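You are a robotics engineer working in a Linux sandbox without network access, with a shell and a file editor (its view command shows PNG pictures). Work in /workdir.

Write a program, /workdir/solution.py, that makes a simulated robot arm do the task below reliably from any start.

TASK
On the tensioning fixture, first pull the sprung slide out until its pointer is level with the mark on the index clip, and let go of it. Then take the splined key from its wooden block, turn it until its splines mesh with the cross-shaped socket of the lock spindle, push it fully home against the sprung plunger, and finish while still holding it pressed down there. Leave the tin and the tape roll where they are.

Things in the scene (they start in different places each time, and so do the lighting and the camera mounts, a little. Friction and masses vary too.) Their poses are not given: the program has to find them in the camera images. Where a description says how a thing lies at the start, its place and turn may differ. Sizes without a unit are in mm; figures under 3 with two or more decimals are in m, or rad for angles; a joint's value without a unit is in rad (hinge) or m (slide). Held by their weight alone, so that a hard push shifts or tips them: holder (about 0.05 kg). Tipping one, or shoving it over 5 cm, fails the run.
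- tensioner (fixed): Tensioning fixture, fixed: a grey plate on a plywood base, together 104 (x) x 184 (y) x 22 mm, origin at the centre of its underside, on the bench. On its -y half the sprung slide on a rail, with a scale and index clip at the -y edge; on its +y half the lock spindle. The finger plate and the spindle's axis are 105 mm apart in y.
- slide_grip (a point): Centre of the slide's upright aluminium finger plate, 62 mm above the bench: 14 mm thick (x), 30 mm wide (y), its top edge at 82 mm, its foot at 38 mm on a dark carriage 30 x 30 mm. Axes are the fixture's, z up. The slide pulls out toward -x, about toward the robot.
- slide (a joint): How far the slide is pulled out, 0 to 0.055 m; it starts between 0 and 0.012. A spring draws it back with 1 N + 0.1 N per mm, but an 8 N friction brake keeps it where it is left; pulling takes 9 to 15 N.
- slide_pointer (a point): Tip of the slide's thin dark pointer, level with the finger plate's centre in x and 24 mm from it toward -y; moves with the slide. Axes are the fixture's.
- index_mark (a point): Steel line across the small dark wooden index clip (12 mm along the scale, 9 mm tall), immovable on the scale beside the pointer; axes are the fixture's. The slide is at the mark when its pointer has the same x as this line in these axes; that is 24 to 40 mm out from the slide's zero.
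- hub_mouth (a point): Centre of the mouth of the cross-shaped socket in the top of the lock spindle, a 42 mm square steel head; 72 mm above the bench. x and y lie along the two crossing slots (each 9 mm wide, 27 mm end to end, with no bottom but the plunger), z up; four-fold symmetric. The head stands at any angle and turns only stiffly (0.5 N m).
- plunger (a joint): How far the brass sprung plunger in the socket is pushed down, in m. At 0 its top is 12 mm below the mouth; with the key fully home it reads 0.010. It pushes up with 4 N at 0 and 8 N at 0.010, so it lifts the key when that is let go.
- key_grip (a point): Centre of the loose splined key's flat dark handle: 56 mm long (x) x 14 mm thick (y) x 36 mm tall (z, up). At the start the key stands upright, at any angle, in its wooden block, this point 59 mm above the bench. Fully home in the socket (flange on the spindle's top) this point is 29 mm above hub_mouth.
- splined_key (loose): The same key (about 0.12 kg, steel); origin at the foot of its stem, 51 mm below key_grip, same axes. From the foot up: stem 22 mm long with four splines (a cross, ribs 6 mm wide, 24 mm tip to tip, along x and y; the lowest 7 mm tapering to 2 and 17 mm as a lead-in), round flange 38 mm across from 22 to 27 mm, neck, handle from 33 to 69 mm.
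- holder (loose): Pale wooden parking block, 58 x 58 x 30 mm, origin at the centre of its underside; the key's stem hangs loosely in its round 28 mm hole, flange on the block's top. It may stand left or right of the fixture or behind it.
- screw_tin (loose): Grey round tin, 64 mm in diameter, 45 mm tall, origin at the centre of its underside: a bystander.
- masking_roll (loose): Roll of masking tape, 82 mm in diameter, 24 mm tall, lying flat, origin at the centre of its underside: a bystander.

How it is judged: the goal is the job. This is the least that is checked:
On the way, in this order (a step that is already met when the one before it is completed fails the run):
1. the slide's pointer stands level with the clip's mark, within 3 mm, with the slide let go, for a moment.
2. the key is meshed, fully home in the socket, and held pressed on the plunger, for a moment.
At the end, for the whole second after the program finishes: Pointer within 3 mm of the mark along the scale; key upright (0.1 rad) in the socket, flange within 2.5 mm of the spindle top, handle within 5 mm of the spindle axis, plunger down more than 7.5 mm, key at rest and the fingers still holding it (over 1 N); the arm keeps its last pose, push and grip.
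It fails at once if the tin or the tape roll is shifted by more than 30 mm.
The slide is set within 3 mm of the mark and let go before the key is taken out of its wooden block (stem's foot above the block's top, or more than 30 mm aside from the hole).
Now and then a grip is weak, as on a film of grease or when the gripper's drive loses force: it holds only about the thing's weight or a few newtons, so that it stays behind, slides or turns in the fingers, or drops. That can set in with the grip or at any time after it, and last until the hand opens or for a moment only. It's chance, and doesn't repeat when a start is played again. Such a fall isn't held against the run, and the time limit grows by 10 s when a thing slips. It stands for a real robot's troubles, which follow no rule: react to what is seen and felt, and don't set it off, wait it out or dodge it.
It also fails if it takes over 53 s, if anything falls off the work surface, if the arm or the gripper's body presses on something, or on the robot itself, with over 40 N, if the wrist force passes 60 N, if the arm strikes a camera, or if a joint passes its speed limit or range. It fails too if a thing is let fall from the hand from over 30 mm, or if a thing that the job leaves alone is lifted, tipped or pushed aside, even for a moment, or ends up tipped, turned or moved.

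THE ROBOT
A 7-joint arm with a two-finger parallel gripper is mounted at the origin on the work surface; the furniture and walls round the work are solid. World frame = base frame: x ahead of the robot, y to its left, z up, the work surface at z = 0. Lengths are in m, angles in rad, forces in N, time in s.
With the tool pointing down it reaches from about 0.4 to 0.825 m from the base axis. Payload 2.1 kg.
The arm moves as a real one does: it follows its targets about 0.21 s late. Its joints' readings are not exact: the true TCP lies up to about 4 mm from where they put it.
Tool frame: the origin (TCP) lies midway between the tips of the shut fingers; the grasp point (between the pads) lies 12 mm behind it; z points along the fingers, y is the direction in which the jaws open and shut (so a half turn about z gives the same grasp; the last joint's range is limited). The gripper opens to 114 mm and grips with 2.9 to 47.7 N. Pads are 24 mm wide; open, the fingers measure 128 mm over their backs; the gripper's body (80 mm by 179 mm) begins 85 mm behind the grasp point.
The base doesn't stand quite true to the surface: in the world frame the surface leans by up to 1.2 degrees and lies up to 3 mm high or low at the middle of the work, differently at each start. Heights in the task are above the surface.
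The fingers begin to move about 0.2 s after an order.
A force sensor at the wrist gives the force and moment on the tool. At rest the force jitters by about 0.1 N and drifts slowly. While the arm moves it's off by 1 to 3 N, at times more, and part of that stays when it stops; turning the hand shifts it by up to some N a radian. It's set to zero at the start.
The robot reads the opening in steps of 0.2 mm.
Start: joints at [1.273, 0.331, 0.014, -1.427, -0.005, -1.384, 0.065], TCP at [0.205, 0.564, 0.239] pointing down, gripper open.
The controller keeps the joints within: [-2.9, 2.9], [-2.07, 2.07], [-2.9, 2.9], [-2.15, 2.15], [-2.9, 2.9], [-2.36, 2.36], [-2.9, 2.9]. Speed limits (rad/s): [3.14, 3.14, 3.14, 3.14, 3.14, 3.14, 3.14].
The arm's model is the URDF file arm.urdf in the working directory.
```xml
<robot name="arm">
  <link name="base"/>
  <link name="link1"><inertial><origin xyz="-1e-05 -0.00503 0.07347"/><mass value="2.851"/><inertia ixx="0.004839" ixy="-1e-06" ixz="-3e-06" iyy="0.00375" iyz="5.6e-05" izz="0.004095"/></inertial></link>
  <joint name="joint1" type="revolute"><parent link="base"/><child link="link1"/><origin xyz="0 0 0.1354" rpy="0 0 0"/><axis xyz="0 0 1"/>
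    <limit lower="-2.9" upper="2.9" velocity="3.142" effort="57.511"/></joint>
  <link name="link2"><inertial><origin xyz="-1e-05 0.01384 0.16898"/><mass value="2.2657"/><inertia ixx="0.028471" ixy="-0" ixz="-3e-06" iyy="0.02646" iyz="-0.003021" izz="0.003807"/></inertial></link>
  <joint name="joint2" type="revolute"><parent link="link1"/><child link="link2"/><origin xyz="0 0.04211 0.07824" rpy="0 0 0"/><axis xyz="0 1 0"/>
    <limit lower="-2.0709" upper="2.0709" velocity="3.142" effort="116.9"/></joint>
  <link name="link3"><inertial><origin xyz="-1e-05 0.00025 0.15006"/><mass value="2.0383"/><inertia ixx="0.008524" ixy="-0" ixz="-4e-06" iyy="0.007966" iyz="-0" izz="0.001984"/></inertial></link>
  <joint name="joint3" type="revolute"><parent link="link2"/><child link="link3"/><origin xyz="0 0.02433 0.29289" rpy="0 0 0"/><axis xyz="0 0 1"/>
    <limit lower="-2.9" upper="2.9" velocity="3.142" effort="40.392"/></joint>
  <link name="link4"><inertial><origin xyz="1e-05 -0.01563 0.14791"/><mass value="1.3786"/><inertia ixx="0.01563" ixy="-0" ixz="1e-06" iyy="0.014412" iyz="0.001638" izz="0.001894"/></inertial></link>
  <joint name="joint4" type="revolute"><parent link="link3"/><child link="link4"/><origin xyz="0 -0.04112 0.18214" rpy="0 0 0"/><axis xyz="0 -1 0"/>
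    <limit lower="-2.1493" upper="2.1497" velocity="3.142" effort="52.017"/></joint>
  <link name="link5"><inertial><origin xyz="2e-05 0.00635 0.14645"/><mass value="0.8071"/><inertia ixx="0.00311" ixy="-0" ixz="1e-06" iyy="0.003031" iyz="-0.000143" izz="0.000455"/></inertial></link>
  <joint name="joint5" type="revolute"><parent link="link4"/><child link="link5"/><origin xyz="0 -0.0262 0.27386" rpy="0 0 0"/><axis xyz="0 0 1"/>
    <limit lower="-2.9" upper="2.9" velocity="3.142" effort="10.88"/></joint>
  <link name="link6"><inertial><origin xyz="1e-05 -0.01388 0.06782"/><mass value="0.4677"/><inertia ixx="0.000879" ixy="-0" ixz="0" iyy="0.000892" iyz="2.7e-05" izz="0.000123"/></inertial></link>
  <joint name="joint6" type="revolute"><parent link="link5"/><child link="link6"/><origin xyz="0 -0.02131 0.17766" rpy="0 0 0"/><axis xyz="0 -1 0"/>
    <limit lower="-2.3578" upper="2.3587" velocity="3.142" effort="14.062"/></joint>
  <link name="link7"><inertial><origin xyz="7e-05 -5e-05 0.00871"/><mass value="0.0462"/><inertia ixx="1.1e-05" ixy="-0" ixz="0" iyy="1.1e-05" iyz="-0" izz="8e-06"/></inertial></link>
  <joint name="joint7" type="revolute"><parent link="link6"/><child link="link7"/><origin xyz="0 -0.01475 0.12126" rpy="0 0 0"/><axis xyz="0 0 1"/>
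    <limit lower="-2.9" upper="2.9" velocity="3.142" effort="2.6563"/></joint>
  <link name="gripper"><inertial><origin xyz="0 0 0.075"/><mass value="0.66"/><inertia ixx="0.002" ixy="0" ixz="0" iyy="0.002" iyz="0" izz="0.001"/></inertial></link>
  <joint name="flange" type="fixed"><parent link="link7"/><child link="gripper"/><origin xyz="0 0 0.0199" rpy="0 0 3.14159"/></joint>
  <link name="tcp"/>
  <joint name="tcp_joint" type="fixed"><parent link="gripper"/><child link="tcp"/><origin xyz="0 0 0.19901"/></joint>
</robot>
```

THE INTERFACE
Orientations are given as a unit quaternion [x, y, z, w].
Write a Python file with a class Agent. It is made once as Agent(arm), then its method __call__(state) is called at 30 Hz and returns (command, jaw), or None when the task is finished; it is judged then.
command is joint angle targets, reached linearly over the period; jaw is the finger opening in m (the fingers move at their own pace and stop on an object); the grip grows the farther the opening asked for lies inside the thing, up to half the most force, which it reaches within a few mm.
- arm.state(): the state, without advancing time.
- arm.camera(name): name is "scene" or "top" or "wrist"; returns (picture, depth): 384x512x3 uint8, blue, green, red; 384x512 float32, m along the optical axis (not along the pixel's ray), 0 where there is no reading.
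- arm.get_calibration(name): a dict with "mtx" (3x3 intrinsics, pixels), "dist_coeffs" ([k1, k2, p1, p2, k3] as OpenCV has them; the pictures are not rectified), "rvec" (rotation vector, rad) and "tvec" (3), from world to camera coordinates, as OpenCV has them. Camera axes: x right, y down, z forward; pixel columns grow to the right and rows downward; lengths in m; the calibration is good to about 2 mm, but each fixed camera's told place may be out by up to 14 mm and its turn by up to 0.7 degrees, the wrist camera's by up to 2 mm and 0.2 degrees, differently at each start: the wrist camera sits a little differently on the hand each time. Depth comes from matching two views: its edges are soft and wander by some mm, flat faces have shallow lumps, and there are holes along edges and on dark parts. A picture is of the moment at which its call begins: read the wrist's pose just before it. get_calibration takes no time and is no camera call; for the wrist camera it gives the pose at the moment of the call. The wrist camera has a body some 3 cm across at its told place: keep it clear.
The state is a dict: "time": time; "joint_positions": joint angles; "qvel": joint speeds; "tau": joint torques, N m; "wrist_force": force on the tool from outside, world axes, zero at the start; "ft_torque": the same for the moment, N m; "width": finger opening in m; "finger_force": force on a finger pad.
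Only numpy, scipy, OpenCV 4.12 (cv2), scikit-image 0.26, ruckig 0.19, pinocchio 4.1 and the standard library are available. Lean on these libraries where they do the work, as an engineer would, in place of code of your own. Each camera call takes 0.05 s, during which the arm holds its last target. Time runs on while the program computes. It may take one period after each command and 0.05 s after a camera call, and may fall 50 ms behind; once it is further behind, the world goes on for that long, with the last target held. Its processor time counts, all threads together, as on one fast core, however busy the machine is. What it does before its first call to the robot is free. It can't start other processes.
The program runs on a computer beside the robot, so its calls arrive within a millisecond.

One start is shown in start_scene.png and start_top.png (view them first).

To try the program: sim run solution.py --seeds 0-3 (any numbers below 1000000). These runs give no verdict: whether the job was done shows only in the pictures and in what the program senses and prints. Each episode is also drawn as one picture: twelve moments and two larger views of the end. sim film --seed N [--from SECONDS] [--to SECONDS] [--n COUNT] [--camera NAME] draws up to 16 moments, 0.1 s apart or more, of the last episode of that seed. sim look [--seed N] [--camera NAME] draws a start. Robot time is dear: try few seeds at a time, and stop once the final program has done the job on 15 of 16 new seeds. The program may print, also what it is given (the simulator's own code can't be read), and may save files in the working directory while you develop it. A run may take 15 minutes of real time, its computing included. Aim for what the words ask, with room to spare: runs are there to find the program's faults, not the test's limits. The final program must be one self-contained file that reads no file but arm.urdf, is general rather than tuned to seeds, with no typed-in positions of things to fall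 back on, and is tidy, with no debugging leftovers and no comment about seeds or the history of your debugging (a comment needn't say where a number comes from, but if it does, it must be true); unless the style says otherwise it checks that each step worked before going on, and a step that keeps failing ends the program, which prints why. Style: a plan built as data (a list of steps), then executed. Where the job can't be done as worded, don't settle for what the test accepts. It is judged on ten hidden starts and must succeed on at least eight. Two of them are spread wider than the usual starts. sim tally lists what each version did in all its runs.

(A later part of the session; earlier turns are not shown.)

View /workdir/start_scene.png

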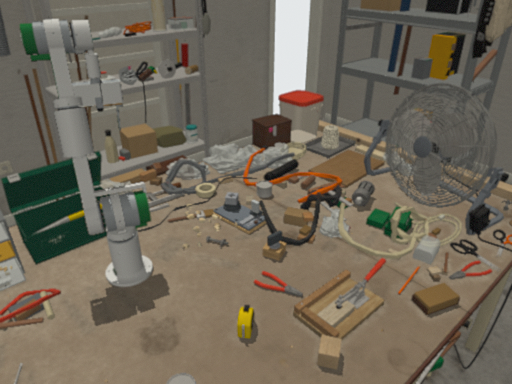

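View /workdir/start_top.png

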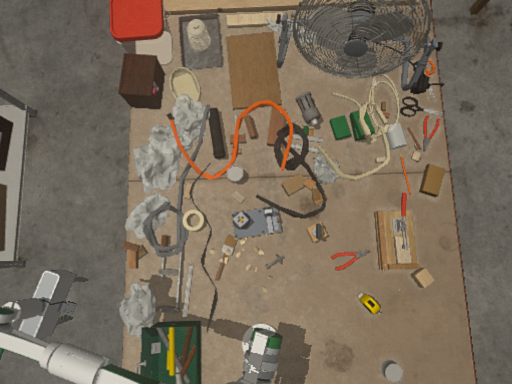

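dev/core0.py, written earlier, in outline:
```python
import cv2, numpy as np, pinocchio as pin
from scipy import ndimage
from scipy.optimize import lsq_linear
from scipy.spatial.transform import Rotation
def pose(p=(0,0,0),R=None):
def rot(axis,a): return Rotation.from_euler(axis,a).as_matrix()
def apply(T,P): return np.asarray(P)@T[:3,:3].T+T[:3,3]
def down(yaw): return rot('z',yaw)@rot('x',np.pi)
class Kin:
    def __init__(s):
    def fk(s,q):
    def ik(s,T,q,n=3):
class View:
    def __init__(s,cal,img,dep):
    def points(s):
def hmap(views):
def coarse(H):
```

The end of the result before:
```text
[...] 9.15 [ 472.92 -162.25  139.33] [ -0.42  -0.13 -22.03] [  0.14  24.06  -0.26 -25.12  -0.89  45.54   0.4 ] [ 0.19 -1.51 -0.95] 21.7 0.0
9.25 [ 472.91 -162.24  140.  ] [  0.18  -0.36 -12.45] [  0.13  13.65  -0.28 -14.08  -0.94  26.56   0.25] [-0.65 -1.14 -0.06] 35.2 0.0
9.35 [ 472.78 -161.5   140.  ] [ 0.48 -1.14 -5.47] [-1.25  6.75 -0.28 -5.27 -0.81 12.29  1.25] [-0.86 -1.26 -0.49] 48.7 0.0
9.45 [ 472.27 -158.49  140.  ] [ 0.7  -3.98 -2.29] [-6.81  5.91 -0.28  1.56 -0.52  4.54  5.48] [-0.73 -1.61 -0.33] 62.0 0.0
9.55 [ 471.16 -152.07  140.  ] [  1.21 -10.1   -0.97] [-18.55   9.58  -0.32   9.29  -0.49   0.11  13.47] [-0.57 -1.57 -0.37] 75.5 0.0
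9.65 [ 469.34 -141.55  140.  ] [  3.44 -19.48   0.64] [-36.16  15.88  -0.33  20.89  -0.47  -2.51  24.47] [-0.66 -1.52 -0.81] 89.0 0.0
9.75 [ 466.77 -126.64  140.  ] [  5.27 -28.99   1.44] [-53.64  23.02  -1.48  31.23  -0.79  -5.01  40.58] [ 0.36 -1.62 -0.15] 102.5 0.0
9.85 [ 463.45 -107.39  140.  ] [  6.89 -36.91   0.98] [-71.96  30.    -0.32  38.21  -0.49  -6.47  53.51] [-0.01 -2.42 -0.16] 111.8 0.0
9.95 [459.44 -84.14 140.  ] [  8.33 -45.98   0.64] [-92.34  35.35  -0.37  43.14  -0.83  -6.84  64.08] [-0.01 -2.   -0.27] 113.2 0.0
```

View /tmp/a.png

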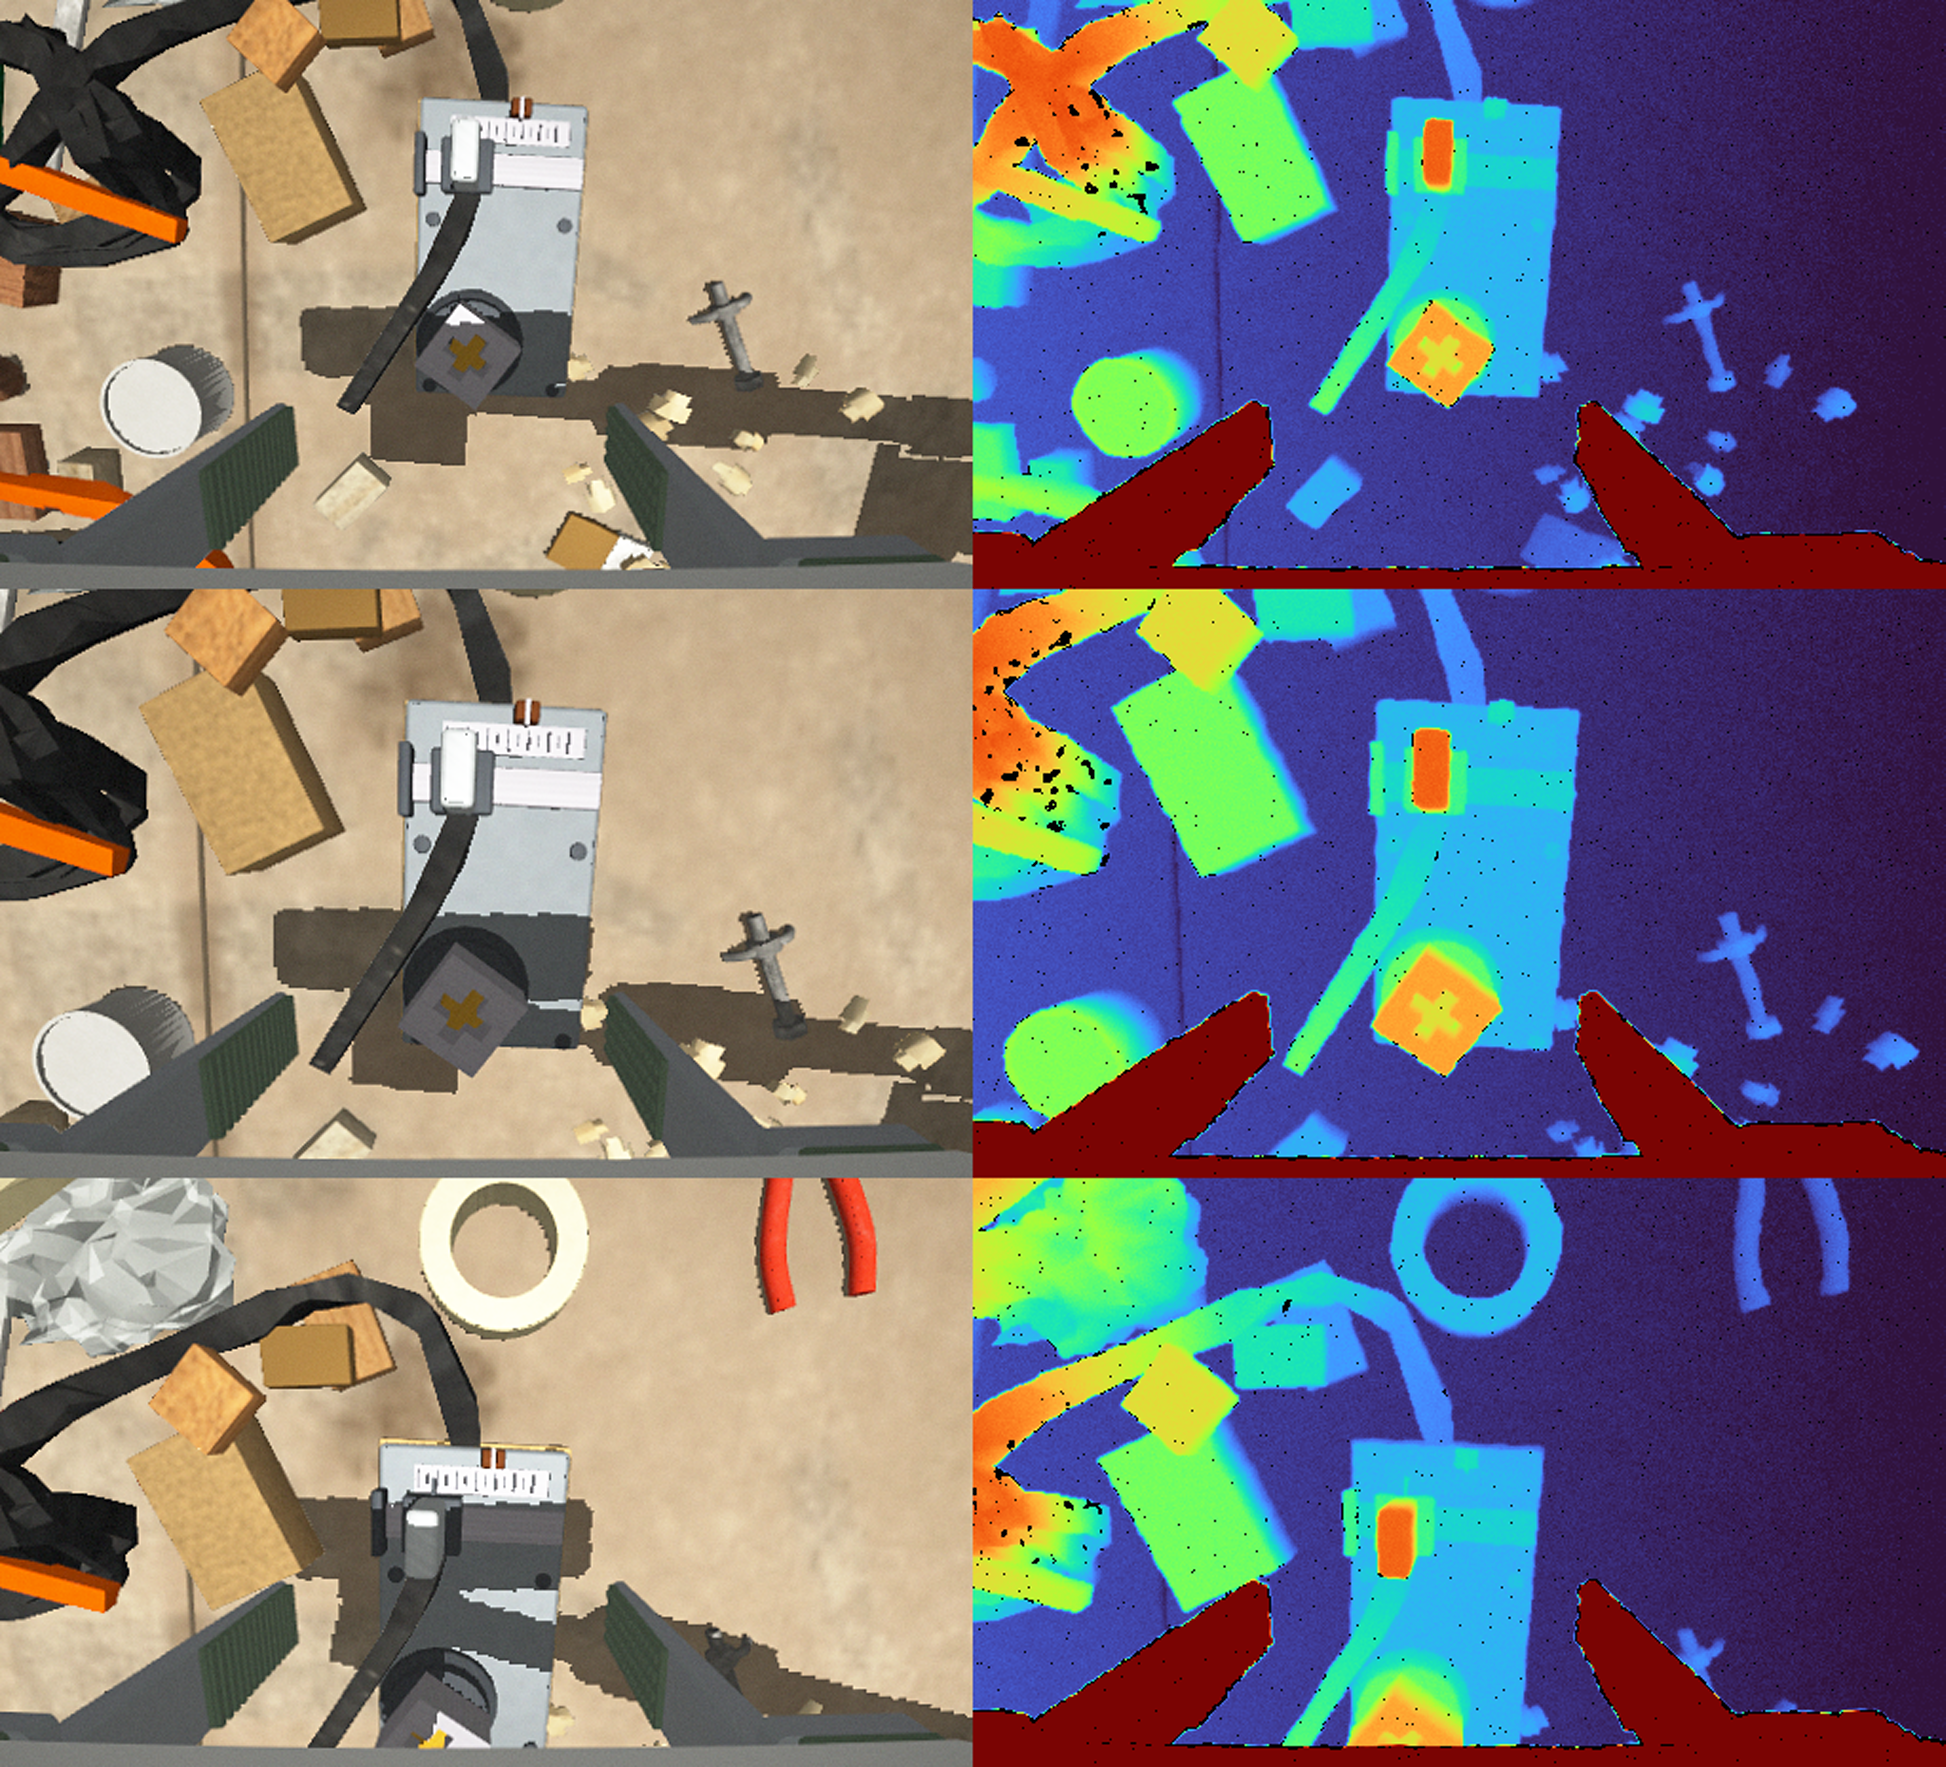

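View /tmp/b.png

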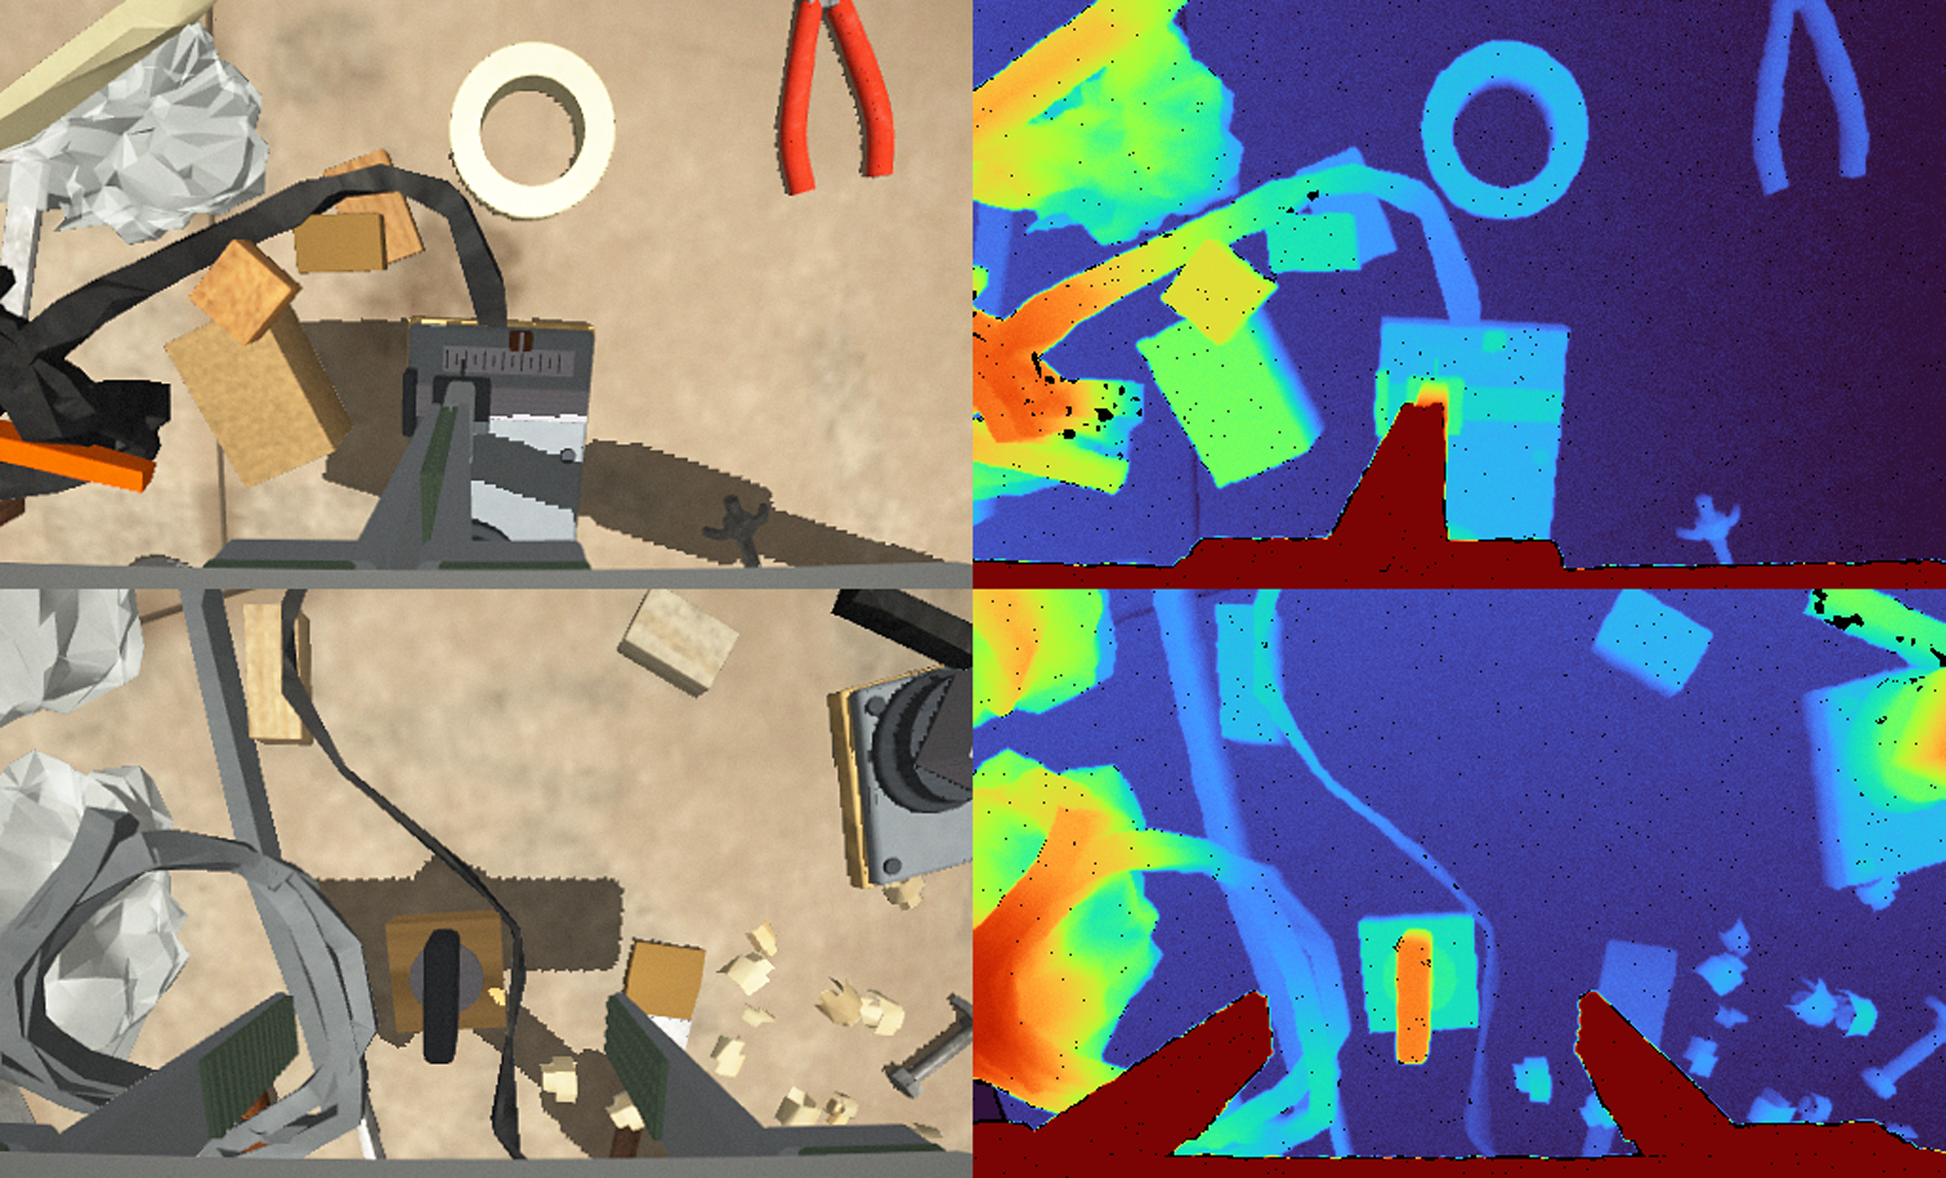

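```bash
cd /workdir; cat > dev/e.py <<'E'
from core0 import *
import pickle
np.set_printoptions(precision=2,suppress=True,linewidth=170)
log,shots=pickle.load(open('data/w3.pkl','rb'));k=Kin()
def plane(P):
    A=np.c_[P[:,:2],np.ones(len(P))];z=P[:,2];w=abs(z)<.02
    for t in (.008,.004,.003,.002,.002):
        c=np.linalg.lstsq(A[w],z[w],rcond=None)[0];w=abs(z-A@c)<t
    return c,(z-A@c)[w].std()
ims=[]
for tag,st,c,i,d in shots[2:]:
    v=View(c,i,d);P=v.points();cc,sd=plane(P[d>0]);h=P[...,2]-P[...,:2]@cc[:2]-cc[2]
    print(tag,cc*1e3,sd*1e3,(cc@[.46,-.1,1])*1e3)
    for nm,z,tol in(('hub',.072,.004),('fp',.082,.004),('clip',.031,.0025),('key',.077,.004),('plate',.022,.003)):
        m=(abs(h-z)<tol)&(d>0);m=cv2.morphologyEx(m.astype(np.uint8),cv2.MORPH_CLOSE,np.ones((3,3)));m=cv2.morphologyEx(m,cv2.MORPH_OPEN,np.ones((3,3)));l,n=ndimage.label(m)
        for j in range(1,n+1):
            mm=(l==j)&(d>0);p=P[mm]
            if len(p)<50:continue
            r=cv2.minAreaRect((p[:,:2]*1e3).astype(np.float32))
            if 390<r[0][0]<490 and (-230<r[0][1]<0 or nm=='key'):print('   ',nm,len(p),np.r_[r[0],r[1],r[2]],'%.2f %.2f'%(np.median(h[mm])*1e3,np.median(p[:,2])*1e3))
    if tag in('hub','slide','key'):
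        hh=cv2.applyColorMap(np.clip((h-.015)/.07*255,0,255).astype(np.uint8),cv2.COLORMAP_TURBO);hh[d==0]=0
        r0={'hub':50,'slide':90,'key':80}[tag]
        ims.append(np.hstack([i[r0:r0+215,190:325],hh[r0:r0+215,190:325]]))
cv2.imwrite('/tmp/a.png',cv2.resize(np.vstack([np.hstack(ims[:2]),np.hstack(ims[2:])]),None,fx=3.6,fy=3.6,interpolation=cv2.INTER_NEAREST))
# fingers in the tool frame
for j in (2,3,6):
    tag,st,c,i,d=shots[j];P=apply(np.linalg.inv(k.fk(st['joint_positions'])),View(c,i,d).points()[d>0])*1e3
    for z in range(-70,10,5):
        p=P[(abs(P[:,2]-z)<1.5)&(abs(P[:,0])<30)&(abs(P[:,1])<90)]
        if len(p)>5:print(tag,z,*[np.r_[np.percentile(a[:,0],[2,98]),np.percentile(a[:,1],[2,50,98])] for a in(p[p[:,1]<0],p[p[:,1]>0]) if len(a)])
E
python3 dev/e.py
```

View /tmp/a.png

```text
over [ 15.95   2.84 -11.88] 0.747563867849285 -4.831051411414081
    hub 1185 [464.03 -47.69  42.21  42.51  57.55] 71.78 67.14
    fp 442 [ 472.69 -151.23   28.84   12.83   89.63] 81.65 76.91
    clip 98 [ 445.07 -187.23   11.01   11.13    4.64] 30.89 25.55
    clip 351 [ 434.44 -152.92   46.19   15.25    4.62] 28.21 22.77
    clip 580 [489.42 -84.66  57.6   20.83  66.22] 30.91 26.61
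    clip 119 [463.19 -75.78   9.12  39.09  87.22] 30.28 25.55
    key 55 [ 470.44 -162.85    6.58    8.4     4.74] 81.39 76.50
    plate 1803 [ 454.66 -176.86   98.22   30.66    1.4 ] 22.27 17.06
    plate 5526 [446.85 -78.82 101.97 135.57   6.77] 21.98 16.80
    plate 82 [489.52 -18.63  11.69  17.93  82.95] 22.52 18.46
hub [ 15.76   3.29 -11.78] 0.709831700334188 -4.860509787537757
    hub 1824 [464.09 -47.25  43.54  42.61  57.21] 71.81 67.17
    fp 686 [ 472.67 -151.84   12.89   28.67    3.39] 81.75 76.90
    clip 136 [ 444.53 -186.6    11.98    9.59    6.37] 30.89 25.50
    clip 181 [ 451.67 -152.57   12.14   14.48    4.36] 28.41 23.22
    clip 386 [ 426.25 -153.35   35.     15.52    4.48] 28.24 22.70
    clip 1103 [469.08 -81.57  70.84  64.62   2.23] 30.62 26.10
    plate 2685 [ 454.49 -176.81   99.52   30.37    1.69] 22.22 17.00
    plate 7600 [447.2  -78.89 101.23 136.08   7.14] 21.99 16.79
hub [ 15.79   3.29 -11.8 ] 0.7131763637923766 -4.864253469739529
    hub 1808 [464.21 -46.94  43.37  42.06  58.15] 71.74 67.10
    fp 693 [ 472.65 -151.77   12.83   28.4     4.23] 81.77 76.93
    clip 131 [ 444.16 -187.07   11.06    9.15    3.34] 30.94 25.53
    clip 558 [ 432.66 -152.     50.77   14.98    1.17] 28.25 22.83
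    clip 633 [489.54 -90.72  44.74  15.6   65.44] 30.98 26.60
    clip 410 [467.15 -65.2   64.65  29.06   5.34] 30.30 25.64
    key 61 [ 471.18 -139.24   11.73    3.52    7.83] 80.26 75.37
    plate 2673 [ 454.55 -176.69   99.6    30.22    1.05] 22.26 17.01
    plate 7638 [445.43 -78.84 102.9  139.95   9.32] 21.99 16.80
slide [ 15.39   4.19 -11.71] 0.7144743066466145 -5.053443511273887
    hub 676 [462.32 -51.99  32.34  40.46  55.98] 71.78 66.95
    fp 580 [ 472.59 -152.03   14.12   29.08    2.73] 81.57 76.50
    clip 116 [ 444.4  -186.91   10.63    8.62    4.63] 30.74 25.06
    clip 80 [ 447.04 -153.      6.98   14.97   41.07] 28.08 22.60
    clip 57 [ 414.99 -156.22    7.13    8.5     6.11] 28.30 22.30
    clip 1032 [472.98 -65.89  52.56  87.68  42.43] 30.70 25.91
    key 186 [ 472.94 -160.19   14.99   13.25    6.34] 80.76 75.62
    plate 2716 [ 453.62 -176.61   99.32   31.79    1.41] 22.23 16.78
    plate 5352 [442.33 -80.55  90.71 125.56   7.64] 21.98 16.53
shut [ 15.17   4.42 -11.63] 0.711198143592383 -5.0914571265983835
    clip 106 [ 444.04 -186.83   10.99    9.21    5.44] 30.78 25.05
    clip 166 [ 442.46 -152.73   18.66   13.48    7.32] 28.17 22.53
    clip 148 [ 418.1  -153.13   19.69   14.25    4.04] 28.23 22.30
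    clip 53 [453.32 -74.88   4.43  13.25  73.64] 30.11 25.00
    plate 2616 [ 453.77 -176.43   99.5    32.3     1.07] 22.21 16.69
    plate 3316 [ 432.62 -106.61   61.6    74.23    1.67] 22.05 16.50
key [ 16.12   1.98 -11.21] 0.7206747669123252 -3.997458472272765
    hub 55 [462.34 -20.82   5.77   8.51  60.91] 69.73 65.92
    clip 753 [468.08 -29.4   33.85  64.62  85.5 ] 30.39 26.70
    key 1495 [454.89 379.37  28.74 108.47  61.19] 76.53 73.43
    key 934 [409.7  217.49  12.21  54.49  74.44] 76.47 72.30
    plate 2645 [446.69 -37.25 109.72  54.67   2.9 ] 21.86 17.52
over -70 [ -6.96  14.05 -65.63 -60.35 -59.34] [-6.05 14.07 58.6  59.16 67.59]
over -65 [ -8.33  14.37 -68.71 -60.1  -59.15] [-8.21 14.05 58.49 59.09 65.75]
over -60 [ -8.42  14.15 -64.71 -58.35 -56.83] [-8.41 13.83 55.83 57.68 64.43]
over -55 [-11.21  13.91 -66.16 -57.53 -56.57] [-9.07 14.03 55.46 56.59 63.1 ]
over -50 [-11.3   13.57 -68.73 -57.33 -56.55] [-9.39 14.01 55.42 56.53 70.58]
over -45 [-20.82  13.83 -70.35 -57.57 -56.61] [-8.55 14.14 55.56 56.43 63.99]
over -40 [-12.37  13.81 -65.99 -57.67 -56.66] [-17.04  13.87  55.63  56.74  64.97]
over -35 [-18.78  13.83 -69.13 -57.58 -56.89] [-8.66 13.51 55.8  56.74 63.51]
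over -30 [ -8.6   13.89 -64.9  -57.64 -57.04] [-12.77  13.87  55.88  56.89  63.13]
over -25 [ -9.67  13.69 -65.78 -57.65 -56.83] [-9.53 13.76 56.07 56.85 61.9 ]
over -20 [ -8.45  13.82 -64.21 -57.58 -56.99] [-6.55 13.62 56.1  57.01 63.98]
over -15 [-12.35  13.71 -64.01 -57.56 -56.72] [-8.23 13.72 55.92 56.82 68.3 ]
over -10 [-12.1   13.74 -68.37 -57.48 -56.78] [-10.66  14.12  55.8   56.71  61.45]
over -5 [-17.86  13.59 -79.19 -57.52 -56.91] [-12.23  13.63  55.96  57.23  67.49]
over 0 [-15.18  11.73 -76.17 -61.06 -58.76] [-11.16   6.12  57.19  57.82  58.2 ]
over 5 [-21.66  10.88 -70.47 -60.83 -60.22] [-13.26  11.5   58.41  59.19  62.85]
hub -70 [ -7.6   13.96 -69.82 -60.22 -59.14] [-6.26 13.87 58.52 59.09 65.77]
hub -65 [ -8.66  14.3  -72.24 -60.13 -59.26] [-8.49 13.93 58.62 59.11 64.65]
hub -60 [ -8.4   14.05 -64.28 -58.31 -56.84] [-8.2  13.75 55.9  57.6  64.47]
hub -55 [-13.2   13.99 -72.79 -57.58 -56.78] [-7.15 13.94 55.4  56.47 63.73]
hub -50 [-13.2   13.98 -67.55 -57.35 -56.7 ] [-10.13  13.85  55.34  56.61  65.57]
hub -45 [ -9.06  13.75 -72.78 -57.6  -56.69] [-18.36  14.11  55.61  56.47  64.29]
hub -40 [-17.09  13.93 -71.55 -57.66 -56.87] [-7.68 13.84 55.52 56.37 63.99]
hub -35 [-13.49  13.9  -64.08 -57.57 -56.75] [-22.35  13.77  55.95  56.74  64.98]
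hub -30 [ -8.06  13.91 -64.12 -57.58 -56.87] [-10.11  13.6   55.85  56.86  78.47]
hub -25 [-11.29  13.84 -76.74 -57.64 -56.65] [-8.5  13.74 55.96 56.93 72.87]
hub -20 [-12.66  13.86 -69.25 -57.45 -56.76] [-7.01 13.7  55.93 56.8  65.74]
hub -15 [ -8.79  13.57 -63.8  -57.35 -56.68] [-11.25  13.74  55.89  56.76  63.12]
hub -10 [ -9.24  13.39 -62.71 -57.36 -56.67] [-10.8   14.08  55.94  56.91  64.44]
hub -5 [-12.86  13.7  -66.82 -57.58 -56.8 ] [-5.31 13.88 56.66 57.94 62.96]
hub 0 [-21.69  10.14 -69.36 -67.7  -59.47] [-16.68  10.23  57.53  59.33  73.49]
hub 5 [-11.63   9.86 -72.73 -60.67 -60.04] [-24.05  11.2   58.72  59.35  65.52]
shut -70 [ -2.84  14.25 -23.2   -3.94  -0.38] [ 2.59 14.53  0.19  5.4   8.92]
shut -65 [ -3.57  14.17 -10.39  -3.97  -3.38] [ 8.36 14.34  1.39  4.94  8.69]
shut -60 [-4.97 13.93 -9.35 -2.22 -0.34] [ 3.35 14.17  0.02  2.23  8.95]
shut -55 [  7.61  14.09 -12.48  -4.29  -0.28] [ 9.84 14.34  0.24  5.03  8.7 ]
shut -50 [ 10.85  14.27 -10.06  -4.11  -0.23] [ 1.48 14.18  0.34  5.44  8.53]
shut -45 [11.52 14.28 -8.25 -4.02 -0.27] [11.18 14.2   0.4   4.62  8.34]
shut -40 [ 10.57  14.11 -10.37  -3.93  -0.21] [11.29 14.5   0.73  3.77  7.95]
shut -35 [  6.31  14.08 -12.58  -3.99  -0.33] [-4.89 14.17  0.31  4.04  8.47]
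shut -30 [10.29 14.18 -9.47 -3.42 -0.68] [10.4  13.95  0.27  3.41  7.59]
shut -25 [-12.37  13.78 -23.09  -4.41  -0.58] [-10.78  13.94   0.59   4.52   7.92]
shut -20 [11.42 14.08 -8.09 -3.75 -0.05] [12.48 13.91  0.73  4.61  6.81]
shut -15 [  8.14  13.86 -10.18  -4.32  -0.49] [12.52 14.12  0.8   3.41  6.6 ]
shut -10 [12.25 13.87 -6.63 -3.46 -0.36] [12.56 13.79  0.66  3.71  6.2 ]
shut -5 [12.23 13.63 -7.4  -5.35 -4.06] [-6.25 13.61  1.11  5.43  7.25]
shut 0 [-16.24  12.13 -23.82  -5.95  -1.26] [-7.64 11.92  0.38  2.4   6.92]
shut 5 [ -2.71   9.51 -16.12 -14.11  -8.87] [-8.79 11.11  4.54  6.66  7.03]
```

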